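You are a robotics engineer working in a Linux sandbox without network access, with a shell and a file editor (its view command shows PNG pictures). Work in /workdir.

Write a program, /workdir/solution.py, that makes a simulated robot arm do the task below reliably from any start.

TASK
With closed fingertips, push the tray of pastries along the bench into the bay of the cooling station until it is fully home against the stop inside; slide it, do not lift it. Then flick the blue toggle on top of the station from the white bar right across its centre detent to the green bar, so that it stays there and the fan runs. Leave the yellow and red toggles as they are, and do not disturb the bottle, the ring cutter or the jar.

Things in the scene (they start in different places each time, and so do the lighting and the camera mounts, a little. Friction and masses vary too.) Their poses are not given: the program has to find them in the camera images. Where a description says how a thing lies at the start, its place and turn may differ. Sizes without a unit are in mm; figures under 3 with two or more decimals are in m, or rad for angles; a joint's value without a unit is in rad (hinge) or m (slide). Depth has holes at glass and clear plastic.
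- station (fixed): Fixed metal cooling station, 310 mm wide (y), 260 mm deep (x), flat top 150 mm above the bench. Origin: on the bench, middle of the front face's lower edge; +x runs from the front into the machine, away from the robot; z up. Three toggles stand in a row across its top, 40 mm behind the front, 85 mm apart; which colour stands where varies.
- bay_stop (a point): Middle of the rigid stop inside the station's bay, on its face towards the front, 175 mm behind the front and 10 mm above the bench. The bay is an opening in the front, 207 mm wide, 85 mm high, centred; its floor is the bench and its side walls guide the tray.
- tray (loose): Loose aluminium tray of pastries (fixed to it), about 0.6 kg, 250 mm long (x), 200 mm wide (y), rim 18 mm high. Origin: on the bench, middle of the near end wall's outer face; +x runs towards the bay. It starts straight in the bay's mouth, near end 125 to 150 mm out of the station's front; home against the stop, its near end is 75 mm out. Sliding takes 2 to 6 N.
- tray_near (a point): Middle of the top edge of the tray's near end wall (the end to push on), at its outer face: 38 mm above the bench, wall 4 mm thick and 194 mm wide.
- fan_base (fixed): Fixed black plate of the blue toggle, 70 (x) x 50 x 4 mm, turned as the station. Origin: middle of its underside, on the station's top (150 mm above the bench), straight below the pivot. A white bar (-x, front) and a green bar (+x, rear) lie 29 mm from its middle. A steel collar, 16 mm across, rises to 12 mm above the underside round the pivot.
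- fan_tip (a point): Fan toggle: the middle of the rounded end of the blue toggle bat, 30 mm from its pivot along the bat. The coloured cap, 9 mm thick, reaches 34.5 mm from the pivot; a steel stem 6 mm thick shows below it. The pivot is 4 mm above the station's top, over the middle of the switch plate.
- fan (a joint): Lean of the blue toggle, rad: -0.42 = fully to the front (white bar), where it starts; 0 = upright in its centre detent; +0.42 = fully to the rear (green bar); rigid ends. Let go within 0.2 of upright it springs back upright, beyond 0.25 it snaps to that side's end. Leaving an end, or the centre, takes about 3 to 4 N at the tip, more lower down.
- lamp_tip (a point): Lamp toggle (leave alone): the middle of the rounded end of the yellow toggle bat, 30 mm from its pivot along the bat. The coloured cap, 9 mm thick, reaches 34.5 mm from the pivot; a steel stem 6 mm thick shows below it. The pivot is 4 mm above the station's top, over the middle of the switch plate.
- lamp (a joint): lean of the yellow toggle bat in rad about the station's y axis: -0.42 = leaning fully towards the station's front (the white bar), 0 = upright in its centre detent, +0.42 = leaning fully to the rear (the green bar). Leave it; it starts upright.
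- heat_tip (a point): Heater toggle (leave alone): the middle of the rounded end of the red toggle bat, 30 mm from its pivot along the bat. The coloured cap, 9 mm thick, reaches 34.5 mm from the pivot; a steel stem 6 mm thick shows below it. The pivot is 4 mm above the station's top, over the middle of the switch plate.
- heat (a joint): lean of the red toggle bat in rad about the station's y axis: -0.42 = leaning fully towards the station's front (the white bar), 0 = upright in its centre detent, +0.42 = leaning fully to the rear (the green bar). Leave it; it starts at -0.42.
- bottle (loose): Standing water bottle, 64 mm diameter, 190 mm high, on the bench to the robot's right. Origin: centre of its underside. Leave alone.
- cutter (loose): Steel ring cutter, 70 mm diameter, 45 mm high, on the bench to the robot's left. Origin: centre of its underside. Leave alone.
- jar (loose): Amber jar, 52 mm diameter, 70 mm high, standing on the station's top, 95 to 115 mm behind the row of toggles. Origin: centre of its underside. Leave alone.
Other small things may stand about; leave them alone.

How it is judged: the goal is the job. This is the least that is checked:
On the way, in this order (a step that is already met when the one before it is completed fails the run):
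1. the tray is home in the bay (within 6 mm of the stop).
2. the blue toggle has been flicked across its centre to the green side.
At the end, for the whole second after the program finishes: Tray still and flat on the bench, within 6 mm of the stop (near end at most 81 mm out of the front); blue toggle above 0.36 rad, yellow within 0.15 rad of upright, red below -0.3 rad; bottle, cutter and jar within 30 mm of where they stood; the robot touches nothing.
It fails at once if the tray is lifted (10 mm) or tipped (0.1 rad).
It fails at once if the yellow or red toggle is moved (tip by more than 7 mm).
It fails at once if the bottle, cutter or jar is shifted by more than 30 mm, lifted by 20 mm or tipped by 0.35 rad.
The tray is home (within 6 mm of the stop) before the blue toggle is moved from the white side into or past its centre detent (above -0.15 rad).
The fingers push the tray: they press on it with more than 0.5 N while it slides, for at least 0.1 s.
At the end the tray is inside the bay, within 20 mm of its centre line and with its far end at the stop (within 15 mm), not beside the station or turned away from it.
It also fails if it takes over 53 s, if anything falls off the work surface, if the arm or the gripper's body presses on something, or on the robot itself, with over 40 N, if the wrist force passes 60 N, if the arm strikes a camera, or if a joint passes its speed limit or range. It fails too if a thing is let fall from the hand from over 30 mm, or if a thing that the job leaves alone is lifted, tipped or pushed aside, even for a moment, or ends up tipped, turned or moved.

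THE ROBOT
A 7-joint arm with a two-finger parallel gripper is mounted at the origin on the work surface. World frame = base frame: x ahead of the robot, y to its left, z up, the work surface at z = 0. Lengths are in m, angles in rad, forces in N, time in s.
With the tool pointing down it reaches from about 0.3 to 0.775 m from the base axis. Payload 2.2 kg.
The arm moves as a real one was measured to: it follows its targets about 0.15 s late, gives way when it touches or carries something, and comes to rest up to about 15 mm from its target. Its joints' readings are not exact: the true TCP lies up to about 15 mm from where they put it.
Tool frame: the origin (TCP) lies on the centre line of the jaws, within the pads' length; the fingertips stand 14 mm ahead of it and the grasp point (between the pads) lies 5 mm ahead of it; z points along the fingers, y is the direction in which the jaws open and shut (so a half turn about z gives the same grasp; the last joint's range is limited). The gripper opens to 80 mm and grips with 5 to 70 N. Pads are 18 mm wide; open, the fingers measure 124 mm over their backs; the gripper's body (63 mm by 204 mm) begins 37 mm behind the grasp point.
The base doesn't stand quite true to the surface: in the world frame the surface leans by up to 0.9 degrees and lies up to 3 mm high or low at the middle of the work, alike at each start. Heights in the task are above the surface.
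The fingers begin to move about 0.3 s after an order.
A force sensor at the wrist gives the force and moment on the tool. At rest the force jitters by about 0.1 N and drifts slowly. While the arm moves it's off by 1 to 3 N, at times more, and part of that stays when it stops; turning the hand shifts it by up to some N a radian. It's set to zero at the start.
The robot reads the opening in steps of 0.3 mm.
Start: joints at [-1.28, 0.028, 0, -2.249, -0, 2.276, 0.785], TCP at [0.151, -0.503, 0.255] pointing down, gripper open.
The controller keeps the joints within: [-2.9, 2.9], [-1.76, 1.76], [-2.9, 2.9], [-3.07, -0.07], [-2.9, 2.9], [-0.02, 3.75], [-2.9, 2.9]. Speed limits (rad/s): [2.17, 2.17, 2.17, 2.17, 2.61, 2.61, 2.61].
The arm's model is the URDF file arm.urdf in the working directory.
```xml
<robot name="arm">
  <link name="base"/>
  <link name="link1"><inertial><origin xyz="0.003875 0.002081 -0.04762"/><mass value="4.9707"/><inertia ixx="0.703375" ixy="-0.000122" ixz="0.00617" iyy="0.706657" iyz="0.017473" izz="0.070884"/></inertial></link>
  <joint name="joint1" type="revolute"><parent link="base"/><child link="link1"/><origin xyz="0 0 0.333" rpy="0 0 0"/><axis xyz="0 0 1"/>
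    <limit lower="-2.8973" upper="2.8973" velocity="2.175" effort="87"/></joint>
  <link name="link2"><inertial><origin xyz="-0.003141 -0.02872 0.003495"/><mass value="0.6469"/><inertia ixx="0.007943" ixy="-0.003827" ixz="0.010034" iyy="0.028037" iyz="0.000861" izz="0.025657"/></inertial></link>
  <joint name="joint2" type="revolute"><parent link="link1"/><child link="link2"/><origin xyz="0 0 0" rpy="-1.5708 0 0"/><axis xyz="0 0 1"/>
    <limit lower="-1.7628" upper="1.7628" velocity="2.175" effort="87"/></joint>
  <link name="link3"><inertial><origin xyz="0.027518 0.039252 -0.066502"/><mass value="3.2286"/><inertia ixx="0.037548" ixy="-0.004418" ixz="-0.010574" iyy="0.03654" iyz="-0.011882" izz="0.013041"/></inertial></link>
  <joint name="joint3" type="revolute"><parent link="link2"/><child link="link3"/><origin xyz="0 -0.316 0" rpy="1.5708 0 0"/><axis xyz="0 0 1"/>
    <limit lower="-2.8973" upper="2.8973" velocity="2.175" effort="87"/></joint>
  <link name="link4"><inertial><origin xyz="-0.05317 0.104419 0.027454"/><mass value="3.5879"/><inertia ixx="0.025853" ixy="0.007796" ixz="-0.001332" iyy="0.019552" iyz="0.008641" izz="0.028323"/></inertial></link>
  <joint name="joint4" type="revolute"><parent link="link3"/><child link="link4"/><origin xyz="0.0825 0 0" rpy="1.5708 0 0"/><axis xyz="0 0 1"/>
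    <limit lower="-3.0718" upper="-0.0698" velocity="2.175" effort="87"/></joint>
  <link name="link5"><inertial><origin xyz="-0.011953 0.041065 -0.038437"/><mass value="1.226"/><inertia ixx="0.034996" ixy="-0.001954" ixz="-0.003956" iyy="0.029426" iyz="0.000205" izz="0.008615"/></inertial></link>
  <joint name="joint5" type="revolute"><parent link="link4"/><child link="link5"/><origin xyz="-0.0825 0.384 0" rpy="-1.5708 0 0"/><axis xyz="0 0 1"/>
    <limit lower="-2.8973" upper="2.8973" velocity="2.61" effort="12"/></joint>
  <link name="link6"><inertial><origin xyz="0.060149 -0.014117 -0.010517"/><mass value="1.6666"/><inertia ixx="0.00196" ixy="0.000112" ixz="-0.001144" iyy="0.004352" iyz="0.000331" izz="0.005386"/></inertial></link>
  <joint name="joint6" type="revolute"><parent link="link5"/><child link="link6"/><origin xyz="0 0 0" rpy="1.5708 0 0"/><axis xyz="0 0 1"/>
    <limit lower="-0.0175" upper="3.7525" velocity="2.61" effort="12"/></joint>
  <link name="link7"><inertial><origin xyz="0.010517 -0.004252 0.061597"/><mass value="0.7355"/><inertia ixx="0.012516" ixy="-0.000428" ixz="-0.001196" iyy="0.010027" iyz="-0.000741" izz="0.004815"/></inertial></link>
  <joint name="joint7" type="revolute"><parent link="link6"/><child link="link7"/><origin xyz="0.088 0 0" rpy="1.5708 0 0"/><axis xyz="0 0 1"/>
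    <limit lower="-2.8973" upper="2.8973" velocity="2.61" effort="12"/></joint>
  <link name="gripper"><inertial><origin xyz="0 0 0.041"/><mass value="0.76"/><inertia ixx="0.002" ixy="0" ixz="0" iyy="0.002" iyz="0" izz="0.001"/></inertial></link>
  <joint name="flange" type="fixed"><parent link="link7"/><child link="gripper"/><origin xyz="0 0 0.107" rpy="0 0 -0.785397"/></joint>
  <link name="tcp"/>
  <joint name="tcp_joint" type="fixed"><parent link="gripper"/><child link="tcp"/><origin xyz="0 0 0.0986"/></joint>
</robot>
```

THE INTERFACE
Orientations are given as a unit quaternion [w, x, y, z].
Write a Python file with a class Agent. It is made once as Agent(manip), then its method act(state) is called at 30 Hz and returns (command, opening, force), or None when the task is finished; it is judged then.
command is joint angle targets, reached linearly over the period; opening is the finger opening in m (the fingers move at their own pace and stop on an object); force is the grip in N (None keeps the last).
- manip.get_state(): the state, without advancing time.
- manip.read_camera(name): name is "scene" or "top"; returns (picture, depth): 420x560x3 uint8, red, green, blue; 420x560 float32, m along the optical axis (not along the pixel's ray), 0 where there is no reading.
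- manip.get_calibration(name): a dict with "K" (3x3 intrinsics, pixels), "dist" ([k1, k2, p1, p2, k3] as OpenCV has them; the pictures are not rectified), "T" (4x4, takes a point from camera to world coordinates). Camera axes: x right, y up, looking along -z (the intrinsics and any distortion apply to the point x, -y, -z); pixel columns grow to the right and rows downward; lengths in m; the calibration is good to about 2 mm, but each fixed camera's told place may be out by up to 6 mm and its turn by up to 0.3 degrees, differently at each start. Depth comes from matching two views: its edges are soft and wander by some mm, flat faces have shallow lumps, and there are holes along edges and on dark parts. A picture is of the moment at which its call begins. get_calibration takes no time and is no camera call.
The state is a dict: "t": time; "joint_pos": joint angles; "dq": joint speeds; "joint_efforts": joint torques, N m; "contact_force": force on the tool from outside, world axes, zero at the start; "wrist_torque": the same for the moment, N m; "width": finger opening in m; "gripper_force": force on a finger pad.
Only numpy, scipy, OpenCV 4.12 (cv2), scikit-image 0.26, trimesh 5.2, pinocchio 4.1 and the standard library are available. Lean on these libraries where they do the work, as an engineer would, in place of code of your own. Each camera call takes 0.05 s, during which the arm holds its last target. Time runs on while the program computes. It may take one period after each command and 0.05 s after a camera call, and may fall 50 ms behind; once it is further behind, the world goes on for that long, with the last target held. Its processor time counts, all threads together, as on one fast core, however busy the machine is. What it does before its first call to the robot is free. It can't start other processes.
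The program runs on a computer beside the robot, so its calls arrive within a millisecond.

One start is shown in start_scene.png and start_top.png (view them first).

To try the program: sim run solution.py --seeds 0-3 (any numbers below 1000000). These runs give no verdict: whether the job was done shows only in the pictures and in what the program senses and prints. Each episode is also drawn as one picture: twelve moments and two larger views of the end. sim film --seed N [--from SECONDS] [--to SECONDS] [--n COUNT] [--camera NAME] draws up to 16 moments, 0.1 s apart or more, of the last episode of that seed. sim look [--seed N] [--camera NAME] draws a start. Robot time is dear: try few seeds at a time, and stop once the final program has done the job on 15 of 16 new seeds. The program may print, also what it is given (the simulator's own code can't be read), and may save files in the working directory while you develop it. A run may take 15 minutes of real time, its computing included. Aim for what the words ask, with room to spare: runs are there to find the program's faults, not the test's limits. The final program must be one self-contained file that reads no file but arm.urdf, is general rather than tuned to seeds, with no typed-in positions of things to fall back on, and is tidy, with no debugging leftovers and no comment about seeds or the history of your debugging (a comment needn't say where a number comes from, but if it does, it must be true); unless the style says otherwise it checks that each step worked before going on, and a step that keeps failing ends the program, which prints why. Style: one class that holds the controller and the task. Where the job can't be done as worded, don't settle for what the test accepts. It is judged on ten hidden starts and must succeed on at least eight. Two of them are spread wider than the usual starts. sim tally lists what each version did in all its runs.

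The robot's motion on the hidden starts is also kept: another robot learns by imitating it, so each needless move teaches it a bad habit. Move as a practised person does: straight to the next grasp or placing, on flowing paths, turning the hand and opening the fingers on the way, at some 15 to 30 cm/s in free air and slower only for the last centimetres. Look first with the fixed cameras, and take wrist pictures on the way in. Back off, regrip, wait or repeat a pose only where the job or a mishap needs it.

```bash
cd /workdir; ls -la; sim --help; nproc; python -V
```

View /workdir/start_scene.png

View /workdir/start_top.png

```text
total 684
drwxr-xr-x  3 agent agent   4096 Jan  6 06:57 .
drwxr-xr-x 23 root  root    4096 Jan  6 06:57 ..
-rw-r--r--  1 agent agent   3571 Jan  1  1970 arm.urdf
drwxr-xr-x  2 agent agent   4096 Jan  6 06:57 pics
-rw-r--r--  1 agent agent 362669 Jan  1  1970 start_scene.png
-rw-r--r--  1 agent agent 315679 Jan  1  1970 start_top.png
usage: sim [-h] {run,look,film,tally} ...

positional arguments:
  {run,look,film,tally}

options:
  -h, --help            show this help message and exit
4
Python 3.13.15
```

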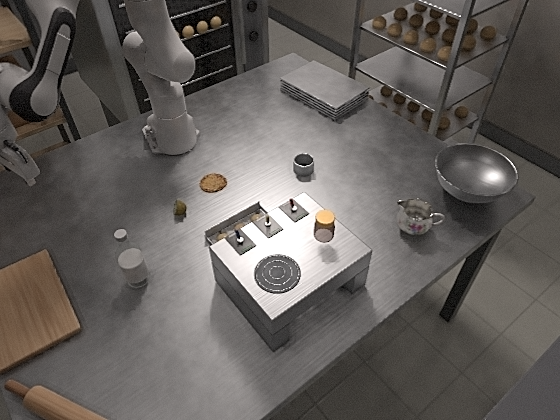

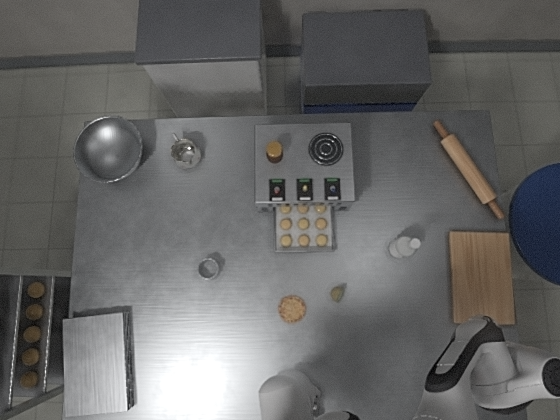

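```bash
cd /workdir; for c in run look film tally; do sim $c --help; done; ls pics; sim tally
cat > grab.py <<'E'
import numpy as np, pickle, time, os
class Agent:
    def __init__(s, m):
        d={}
        for n in ("scene","top"):
            d[n]=[m.read_camera(n) for _ in range(3)]
            d[n+"_cal"]=m.get_calibration(n)
        d["state"]=m.get_state()
        os.makedirs("data",exist_ok=True)
        fn="data/g_%d.pkl"%int(time.time()*1000)
        pickle.dump(d,open(fn,"wb"))
        print(fn,d["top_cal"],d["scene_cal"],d["state"])
    def act(s,st): return None
E
sim run grab.py --seeds 0-1
```

```text
usage: sim run [-h] [--seeds SEEDS] [--film] program

positional arguments:
  program

options:
  -h, --help     show this help message and exit
  --seeds SEEDS
  --film
usage: sim look [-h] [--seed SEED] [--camera CAMERA]

options:
  -h, --help       show this help message and exit
  --seed SEED
  --camera CAMERA
usage: sim film [-h] [--seed SEED] [--from START] [--to STOP] [--n N]
                [--camera CAMERA]

options:
  -h, --help       show this help message and exit
  --seed SEED
  --from START
  --to STOP
  --n N
  --camera CAMERA
usage: sim tally [-h] [program]

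positional arguments:
  program

options:
  -h, --help  show this help message and exit
no runs yet
seed 0: ran (1.6 s)
  peaks (forces smoothed over 0.04 s; joint_speed as a share of its limit): {'wrist_N': 0.09, 'joint_speed': 0.0}
  printed:
    data/g_1799218678348.pkl {'K': array([[375.22644549,   0.        , 276.89714451],
           [  0.        , 375.22644549, 211.1996889 ],
           [  0.        ,   0.        ,   1.        ]]), 'dist': array([-0.04016987,  0.        ,  0.        ,  0.        ,  0.        ]), 'T': array([[-0.00727235,  0.97927064, -0.20242562,  0.32641944],
           [-0.99996345, -0.00803194, -0.00293121, -0.00129368],
           [-0.00449632,  0.2023969 ,  0.97929325,  1.24821405],
           [ 0.        ,  0.        ,  0.        ,  1.        ]])} {'K': array([[449.34338486,   0.        , 276.77335666],
           [  0.        , 449.34338486, 203.65039332],
           [  0.        ,   0.        ,   1.        ]]), 'dist': array([0.00680473, 0.        , 0.        , 0.        , 0.        ]), 'T': array([[ 0.61195021, -0.59336282,  0.52291252,  1.20018263],
           [ 0.79074712,  0.44618318, -0.41909373, -0.50734613],
           [ 0.01535987,  0.66995607,  0.74224183,  1.05603353],
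           [ 0.        ,  0.        ,  0.        ,  1.        ]])} {'t': 0.3, 'joint_pos': array([-1.28009918e+00,  3.15460951e-02,  9.80891318e-05, -2.24821537e+00,
           -9.88546149e-06,  2.27639532e+00,  7.85393580e-01]), 'dq': array([ 0.00103431, -0.00364074, -0.0009379 ,  0.00114162,  0.00032034,
           -0.0002249 ,  0.00190065]), 'joint_efforts': array([ -0.44301888, -30.0774679 ,  -0.36774307,  21.380382  ,
             0.47043191,   2.40051173,  -0.11825261]), 'contact_force': array([-0.05059784, -0.00208046, -0.07338079]), 'wrist_torque': array([ 0.00194654, -0.00548322,  0.00233299]), 'gripper_force': 0.0, 'width': 0.08063999999999999}
seed 1: ran (1.6 s)
  peaks (forces smoothed over 0.04 s; joint_speed as a share of its limit): {'wrist_N': 0.09, 'joint_speed': 0.0}
  printed:
    data/g_1799218678397.pkl {'K': array([[375.22644549,   0.        , 276.89714451],
           [  0.        , 375.22644549, 211.1996889 ],
           [  0.        ,   0.        ,   1.        ]]), 'dist': array([-0.04016987,  0.        ,  0.        ,  0.        ,  0.        ]), 'T': array([[-0.04220308,  0.9768935 , -0.20951846,  0.30774437],
           [-0.99900108, -0.04434322, -0.00552543,  0.00882827],
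           [-0.01468848,  0.20907597,  0.97778908,  1.26974778],
           [ 0.        ,  0.        ,  0.        ,  1.        ]])} {'K': array([[449.34338486,   0.        , 276.77335666],
           [  0.        , 449.34338486, 203.65039332],
           [  0.        ,   0.        ,   1.        ]]), 'dist': array([0.00680473, 0.        , 0.        , 0.        , 0.        ]), 'T': array([[ 0.62843293, -0.5700803 ,  0.52922632,  1.2038622 ],
           [ 0.77763977,  0.44410627, -0.44502361, -0.53079143],
           [ 0.01866646,  0.69121493,  0.72240812,  1.01911837],
           [ 0.        ,  0.        ,  0.        ,  1.        ]])} {'t': 0.3, 'joint_pos': array([-1.28010418e+00,  3.15275530e-02,  1.00462497e-04, -2.24822389e+00,
           -1.44434694e-05,  2.27639726e+00,  7.85411720e-01]), 'dq': array([-1.11638618e-03, -2.62437089e-05, -3.40065003e-05, -3.46644170e-04,
            8.53816788e-04,  1.98618701e-03, -1.10197406e-03]), 'joint_efforts': array([ -0.42170288, -30.09129688,  -0.35240823,  21.35950287,
             0.4719826 ,   2.4044956 ,  -0.10655627]), 'contact_force': array([-0.04579694, -0.01900949, -0.06228092]), 'wrist_torque': array([-0.00335472, -0.00804091,  0.00823006]), 'gripper_force': 0.0, 'width': 0.08063999999999999}
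2 run
```

```bash
cd /workdir; sed -i 's/print(fn.*/print(fn)/' grab.py; for s in 2 3 4 5 6 7 8 9; do sim run grab.py --seeds $s | grep data; done; i=0; for f in $(ls data/g_*); do mv $f data/s$i.pkl; i=$((i+1)); done; ls data pics
cat > v1.py <<'E'
import pickle,numpy as np,cv2
def cloud(d,cal):
    K,T=cal['K'],cal['T']
    v,u=np.mgrid[:420,:560]
    n=cv2.undistortPoints(np.stack([u,v],-1).reshape(-1,1,2).astype(np.float64),K,cal['dist']).reshape(420,560,2)
    P=np.stack([n[...,0]*d,-n[...,1]*d,-d],-1)
    return P@T[:3,:3].T+T[:3,3]
if __name__=="__main__":
  rows=[]
  for s in range(10):
    D=pickle.load(open(f'data/s{s}.pkl','rb'))
    rows.append(D['top'][0][0][80:340,170:440,::-1])
  im=np.vstack([np.hstack(rows[:5]),np.hstack(rows[5:])])
  cv2.imwrite('pics/a.png',cv2.resize(im,None,fx=1.45,fy=1.45,interpolation=cv2.INTER_CUBIC))
  D=pickle.load(open(f'data/s0.pkl','rb'))
  o=[]
  for n,(x0,y0) in (('top',(225,105)),('scene',(195,185))):
    im,d=D[n][0];P=cloud(d,D[n+'_cal'])
    z=cv2.applyColorMap(np.clip((P[...,2]+.02)/.24*255,0,255).astype(np.uint8),cv2.COLORMAP_TURBO);z[d==0]=0
    o.append(np.hstack([cv2.resize(a[y0:y0+160,x0:x0+180],None,fx=4,fy=4,interpolation=cv2.INTER_NEAREST) for a in (im[...,::-1],z)]))
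  cv2.imwrite('pics/b.png',np.vstack(o))
E
python v1.py
```

View /workdir/pics/a.png

View /workdir/pics/b.png

```text
    data/g_1799218710062.pkl
    data/g_1799218724931.pkl
    data/g_1799218738161.pkl
    data/g_1799218751388.pkl
    data/g_1799218764294.pkl
    data/g_1799218777551.pkl
    data/g_1799218793488.pkl
    data/g_1799218808688.pkl
data:
s0.pkl
s1.pkl
s2.pkl
s3.pkl
s4.pkl
s5.pkl
s6.pkl
s7.pkl
s8.pkl
s9.pkl

pics:
```

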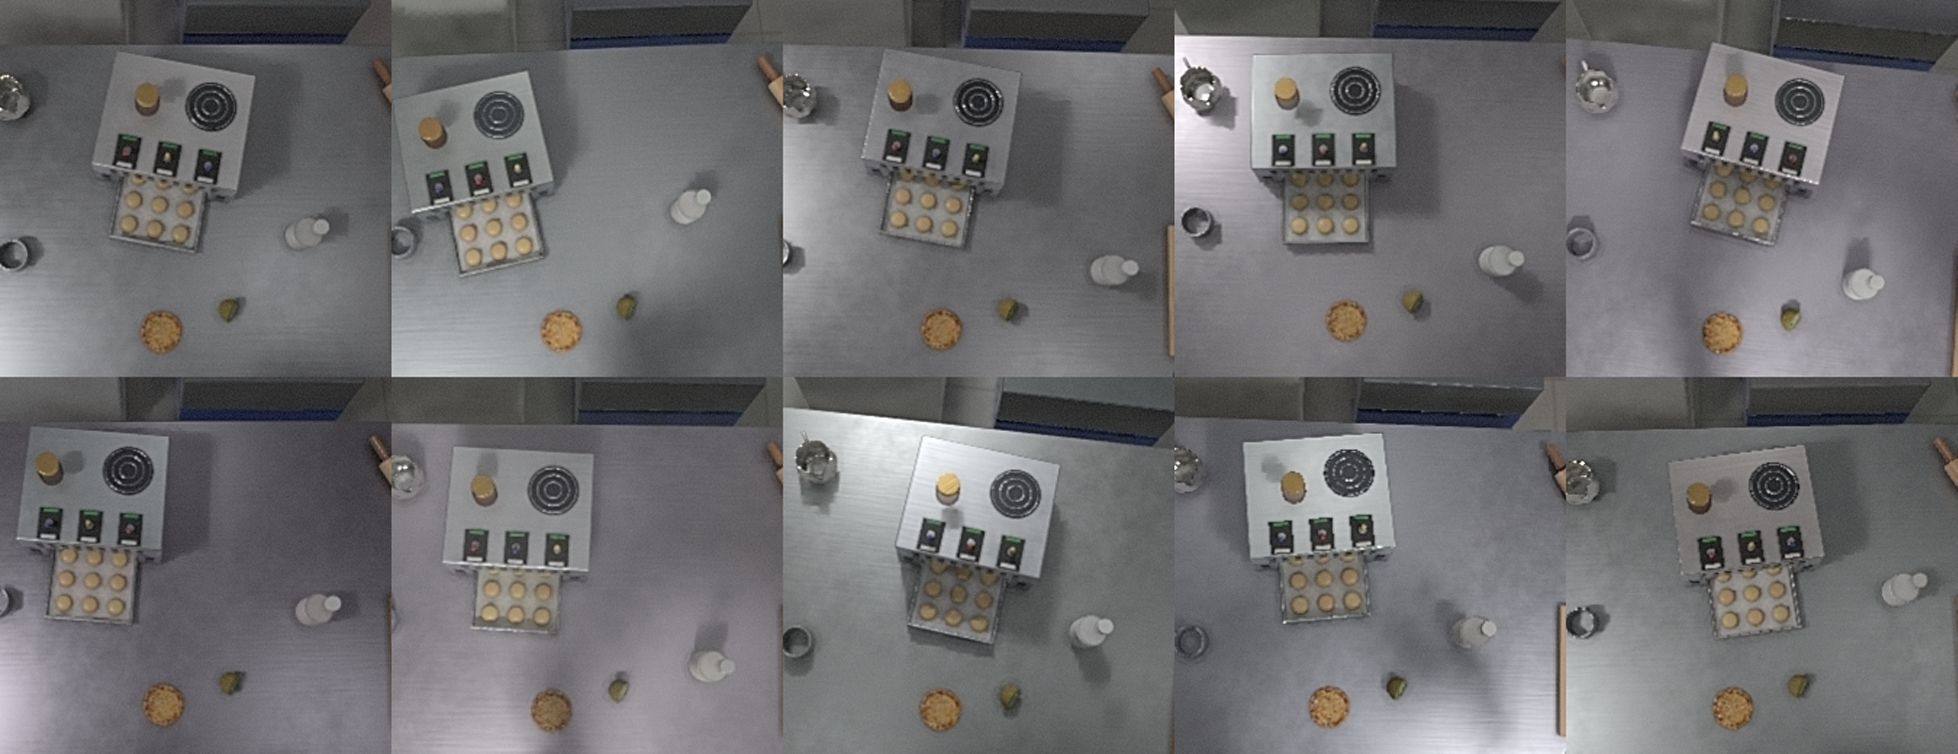

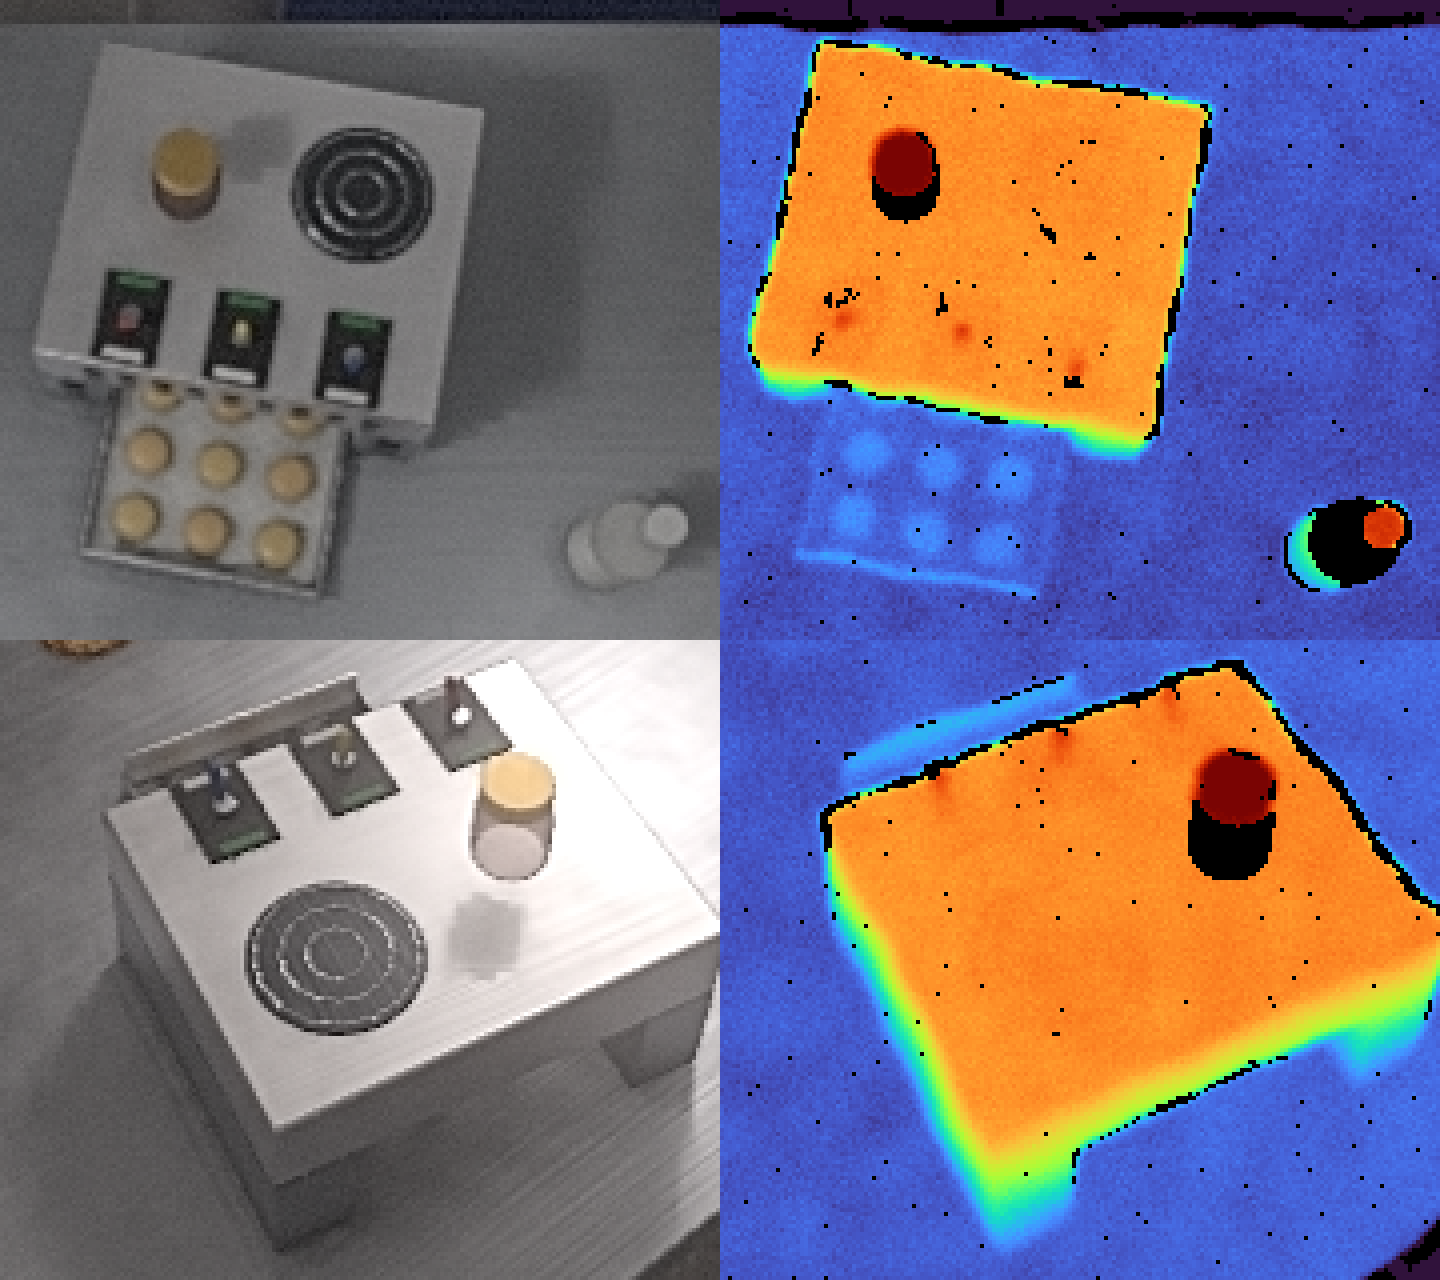

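```bash
cd /workdir; cat > v2.py <<'E'
import pickle,numpy as np,cv2,time
from v1 import cloud
from scipy import ndimage as ni
def project(P,cal):
    T=cal['T'];c=(P.reshape(-1,3)-T[:3,3])@T[:3,:3]*[1,-1,-1]
    n=c[:,:2]/c[:,2:];n=n*(1+cal['dist'][0]*(n**2).sum(1,keepdims=True))
    return (n@cal['K'][:2,:2].T+cal['K'][:2,2]).reshape(P.shape[:-1]+(2,)).astype(np.float32)
def plane(p):
    k=np.ones(len(p),bool)
    for t in (.01,.005,.004):
        c=np.linalg.lstsq(np.c_[p[k,:2],np.ones(k.sum())],p[k,2],rcond=None)[0]
        k=abs(p[:,:2]@c[:2]+c[2]-p[:,2])<t
    return c
rows={'top':[],'scene':[]}
for s in range(10):
  D=pickle.load(open(f'data/s{s}.pkl','rb'))
  for n in rows:
    im,d=D[n][0];cal=D[n+'_cal'];P=cloud(d,cal)
    w=(d>0)&(P[...,0]>.25)&(P[...,0]<1.1)&(abs(P[...,1])<.5)
    b=plane(P[w&(abs(P[...,2])<.025)])
    h=P[...,2]-P[...,:2]@b[:2]-b[2]
    m=w&(abs(h-.15)<.01)
    l,_=ni.label(ni.binary_opening(m));m=l==np.argmax(np.bincount(l[l>0]))
    t=plane(P[m])
    c,sz,a=cv2.minAreaRect(P[m][:,:2].astype(np.float32))
    yaw=(np.radians(a)+np.pi/4)%(np.pi/2)-np.pi/4
    R=np.array([[np.cos(yaw),-np.sin(yaw)],[np.sin(yaw),np.cos(yaw)]])
    o=np.array(c)-R[:,0]*.13
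    print(s,n,'bench',b.round(4),'top',t.round(4),'h',(np.r_[c,1]@(t-b)).round(4),'z',(np.r_[c,1]@t).round(4),o.round(4),np.round(sz,3),round(yaw,3))
    X,Y=np.meshgrid(np.arange(.1,-.03,-.001),np.arange(.17,-.17,-.001),indexing='ij')
    xy=np.stack([X,Y],-1)@R.T+o
    uv=project(np.dstack([xy,xy@t[:2]+t[2]+.004]),cal)
    rows[n].append(cv2.remap(im,uv,None,cv2.INTER_CUBIC)[...,::-1])
im=np.hstack([np.vstack(rows[n][i:i+5]) for i in (0,5) for n in rows])
cv2.imwrite('pics/a.png',cv2.resize(im,None,fx=1.4,fy=1.4))
E
python v2.py
```

View /workdir/pics/a.png

```text
0 top bench [ 0.0122  0.0073 -0.004 ] top [0.0082 0.0072 0.1495] h 0.1508 z 0.155 [ 0.5797 -0.0135] [0.306 0.264] -0.198
0 scene bench [0.0084 0.0097 0.0006] top [0.0018 0.0125 0.1565] h 0.1512 z 0.1573 [ 0.57  -0.013] [0.316 0.266] -0.201
1 top bench [ 0.0097  0.0108 -0.0082] top [0.0074 0.0064 0.1448] h 0.1508 z 0.1509 [0.5393 0.1503] [0.261 0.305] 0.184
1 scene bench [ 0.0134  0.0075 -0.0079] top [0.0106 0.0093 0.1442] h 0.1506 z 0.1529 [0.5471 0.1374] [0.261 0.315] 0.188
2 top bench [ 0.0151  0.0068 -0.0006] top [0.0119 0.0052 0.1523] h 0.1505 z 0.1608 [0.5909 0.0167] [0.307 0.263] -0.159
2 scene bench [ 0.0119  0.0102 -0.0059] top [0.0049 0.0093 0.15  ] h 0.1509 z 0.1535 [0.5851 0.023 ] [0.313 0.267] -0.164
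3 top bench [ 0.0121  0.0029 -0.0002] top [0.0069 0.002  0.1538] h 0.1503 z 0.1588 [0.5786 0.044 ] [0.261 0.305] 0.034
3 scene bench [ 0.0141  0.0044 -0.0127] top [ 0.0091 -0.0003  0.1419] h 0.1509 z 0.1484 [0.5767 0.0499] [0.267 0.318] 0.022
4 top bench [ 0.0113  0.0083 -0.0074] top [0.0055 0.0055 0.1473] h 0.1505 z 0.1511 [ 0.6107 -0.0284] [0.307 0.26 ] -0.177
4 scene bench [0.009  0.0052 0.0005] top [0.0057 0.0058 0.1537] h 0.1508 z 0.1576 [ 0.6063 -0.0352] [0.313 0.267] -0.155
5 top bench [ 0.012   0.0071 -0.0038] top [0.0067 0.0063 0.1503] h 0.1502 z 0.156 [0.5916 0.1477] [0.302 0.26 ] -0.095
5 scene bench [0.0095 0.0029 0.0013] top [-0.0003  0.0007  0.1588] h 0.1501 z 0.1587 [0.5938 0.1401] [0.311 0.265] -0.087
6 top bench [ 0.0127  0.0042 -0.0033] top [0.0099 0.0026 0.1494] h 0.1506 z 0.1563 [0.555  0.0669] [0.305 0.262] -0.05
6 scene bench [ 0.015   0.0086 -0.0081] top [0.0094 0.0126 0.1467] h 0.1512 z 0.154 [0.5585 0.0712] [0.314 0.267] -0.051
7 top bench [ 0.0171  0.0053 -0.0038] top [0.0078 0.0018 0.1523] h 0.1497 z 0.1576 [ 0.5638 -0.029 ] [0.305 0.264] -0.112
7 scene bench [0.0098 0.0072 0.0023] top [1.000e-04 4.900e-03 1.591e-01] h 0.1502 z 0.1589 [ 0.5657 -0.0264] [0.312 0.261] -0.114
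8 top bench [ 0.012   0.0044 -0.0021] top [0.0038 0.0005 0.1546] h 0.1508 z 0.1573 [0.5785 0.0097] [0.263 0.305] 0.108
8 scene bench [ 0.0156  0.0023 -0.0091] top [ 0.0087 -0.0038  0.1463] h 0.1503 z 0.1525 [0.5883 0.0094] [0.263 0.315] 0.116
9 top bench [ 0.0127  0.0053 -0.004 ] top [0.0091 0.0046 0.1487] h 0.1504 z 0.1548 [ 0.5596 -0.0568] [0.262 0.305] 0.107
9 scene bench [ 0.0144  0.0108 -0.0017] top [0.0054 0.0098 0.1544] h 0.15 z 0.1577 [ 0.5533 -0.0573] [0.265 0.313] 0.108
```

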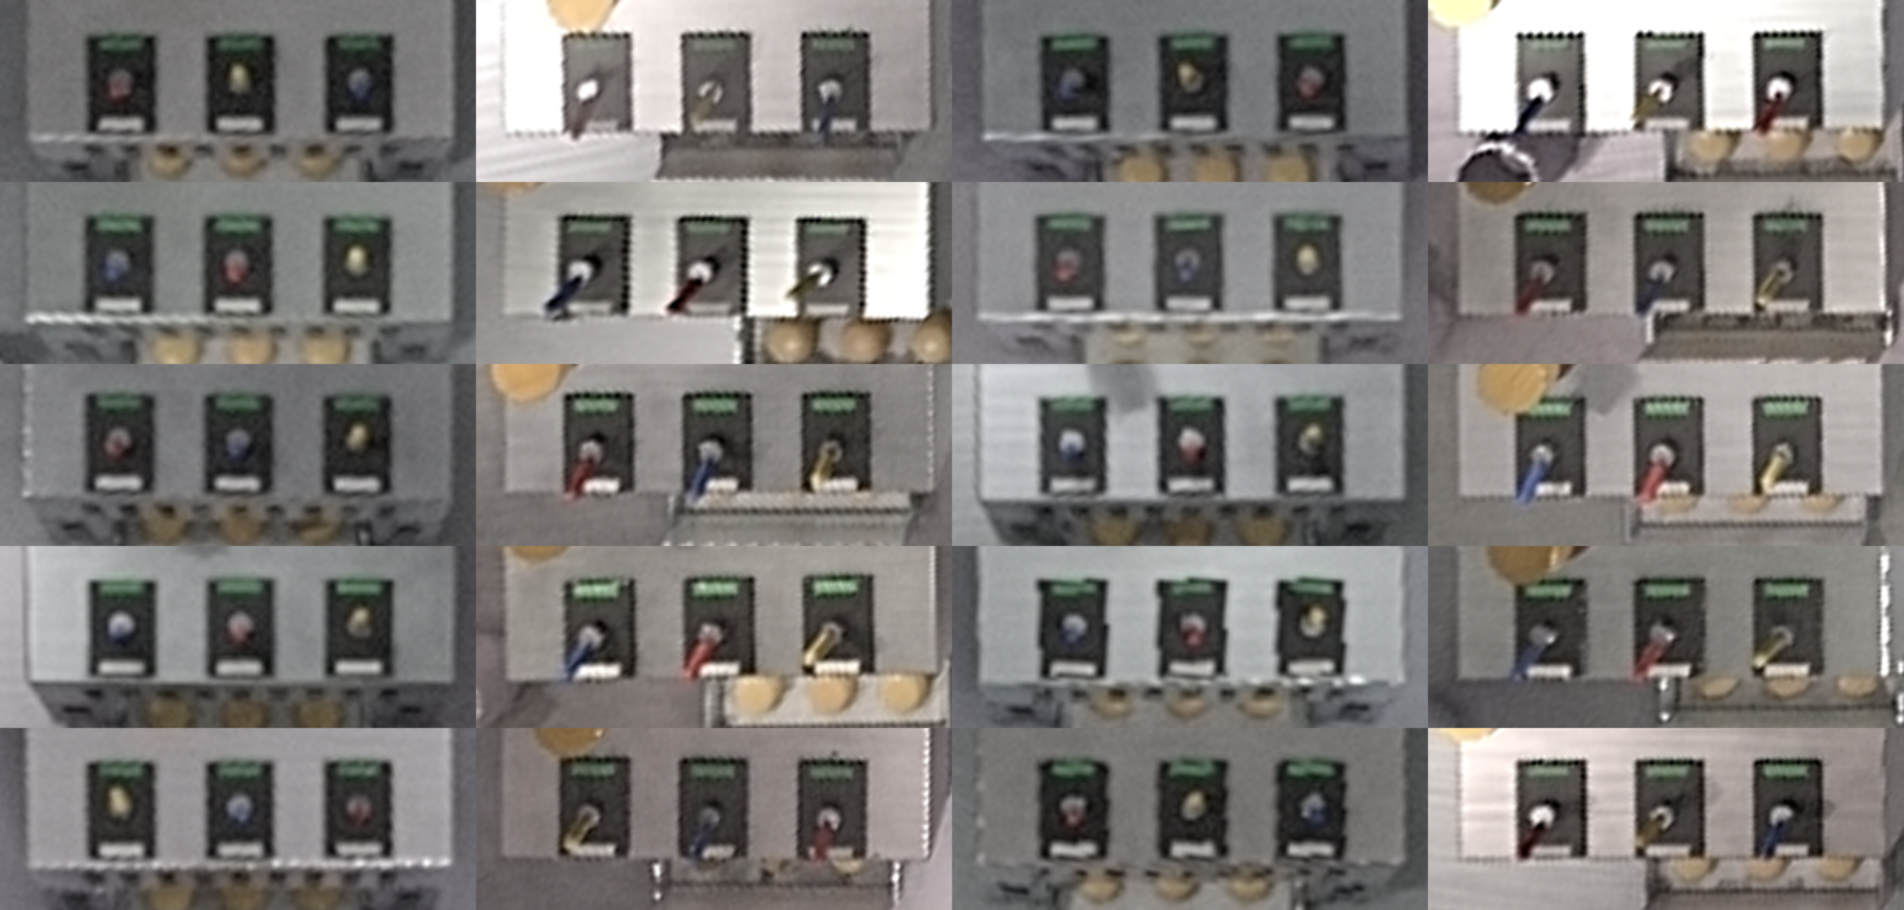

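```bash
cd /workdir; cat > explore.py <<'E'
import numpy as np, pickle, time, cv2, pinocchio as pin
from scipy import ndimage as ni
def cloud(d,cal):
    K,T=cal['K'],cal['T']
    v,u=np.mgrid[:420,:560]
    n=cv2.undistortPoints(np.stack([u,v],-1).reshape(-1,1,2).astype(np.float64),K,cal['dist']).reshape(420,560,2)
    P=np.stack([n[...,0]*d,-n[...,1]*d,-d],-1)
    return P@T[:3,:3].T+T[:3,3]
class Agent:
    def __init__(s,m):
        s.m=m;s.M=pin.buildModelFromUrdf('arm.urdf');s.D=s.M.createData();s.f=s.M.getFrameId('tcp')
        s.log=[];s.shots=[];s.g=s.run();s.tag='';s.w=0.
    def fk(s,q):
        pin.framesForwardKinematics(s.M,s.D,q);return s.D.oMf[s.f].copy()
    def ik(s,p,yaw):
        R=pin.rpy.rpyToMatrix(np.pi,0,yaw);q=s.q
        for _ in range(3):
            X=s.fk(q);e=np.r_[p+[0,0,.014]-X.translation,pin.log3(R@X.rotation.T)]
            J=pin.computeFrameJacobian(s.M,s.D,q,s.f,pin.LOCAL_WORLD_ALIGNED)
            q=q+np.linalg.solve(np.vstack([J,np.eye(7)[2]]),np.r_[e,-q[2]])
        s.q=q;s.p=p;s.yaw=yaw;return q
    def shot(s):
        o={'tag':s.tag}
        for n in('scene','top'):
            st=s.m.get_state();o[n]=(*s.m.read_camera(n),st)
        s.shots.append(o);return o
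    def move(s,pts,yaw,T,shots=()):
        pts=np.array([s.p,*pts]);y0=s.yaw;N=int(T*30)
        for i in range(1,N+1):
            u=i/N;u=u**3*(10-15*u+6*u*u);c=pts
            while len(c)>1:c=c[:-1]*(1-u)+c[1:]*u
            yield s.ik(c[0],y0+(yaw-y0)*u)
            if i in [int(k*N) for k in shots]:s.shot()
    def wait(s,T):
        for _ in range(int(T*30)):yield s.q
    def run(s):
        s.cal={n:s.m.get_calibration(n) for n in('scene','top')}
        o=s.shot();os=[]
        for n in s.cal:
            d=o[n][1];P=cloud(d,s.cal[n]);m=(d>0)&(P[...,0]>.35)&(abs(P[...,1])<.5)&(abs(P[...,2]-.155)<.015)
            l,_=ni.label(ni.binary_opening(m));m=l==np.argmax(np.bincount(l[l>0]))
            c,sz,a=cv2.minAreaRect(P[m][:,:2].astype(np.float32));os.append([*c,np.median(P[m][:,2])-.15,(np.radians(a)+np.pi/4)%(np.pi/2)-np.pi/4])
        c=np.mean(os,0);yaw=c[3];R=pin.rpy.rpyToMatrix(0,0,yaw);O=c[:3]-R[:,0]*.13;W=lambda *p:O+R@p
        s.O=O,yaw
        s.q=s.st['joint_pos'].copy();X=s.fk(s.q);s.p=X.translation-[0,0,.014];s.yaw=np.arctan2(X.rotation[1,0],X.rotation[0,0])
        s.tag='go';yield from s.move([W(-.22,-.1,.28),W(-.19,0,.25),W(-.19,0,.10)],yaw,3.5,(.6,.75))
        s.tag='hi';yield from s.wait(1);s.shot()
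        s.tag='down';yield from s.move([W(-.19,0,.018)],yaw,1.2);yield from s.wait(.6);s.shot()
        s.tag='push';F0=s.st['contact_force']
        while -(s.st['contact_force']-F0)@R[:,0]<14 and (s.p-O)@R[:,0]<-.03:
            yield s.ik(s.p+R[:,0]*.04/30,yaw)
        yield from s.wait(.6);s.shot()
        s.tag='up';yield from s.move([W(-.12,0,.03),W(-.12,0,.2),W(-.03,-.085,.18)],yaw,2,(.5,.8))
        yield from s.wait(.8);s.shot()
        s.tag='left';yield from s.move([W(-.03,.085,.18)],yaw,1.4);yield from s.wait(.6);s.shot()
        s.tag='turn';yield from s.move([W(-.08,0,.22)],yaw-1.3,1.6);yield from s.wait(.5);s.shot()
        yield from s.move([W(-.08,0,.22)],yaw+1.57,3);yield from s.wait(.5);s.shot()
    def act(s,st):
        s.st=st;q=next(s.g,None)
        if q is None:
            pickle.dump(dict(log=s.log,shots=s.shots,cal=s.cal,O=s.O),open('data/ex.pkl','wb'));return None
        s.log.append((s.tag,st,q,s.p));return q,0.,20.
E
sim run explore.py --seeds 0; ls pics
```

```text
seed 0: ran (23.2 s)
  peaks (forces smoothed over 0.04 s; joint_speed as a share of its limit): {'wrist_N': 16.63, 'joint_speed': 0.68}
seed 0 drawn, picture: /workdir/pics/film_11_0.png
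1 run
a.png
b.png
film_11_0.png
```

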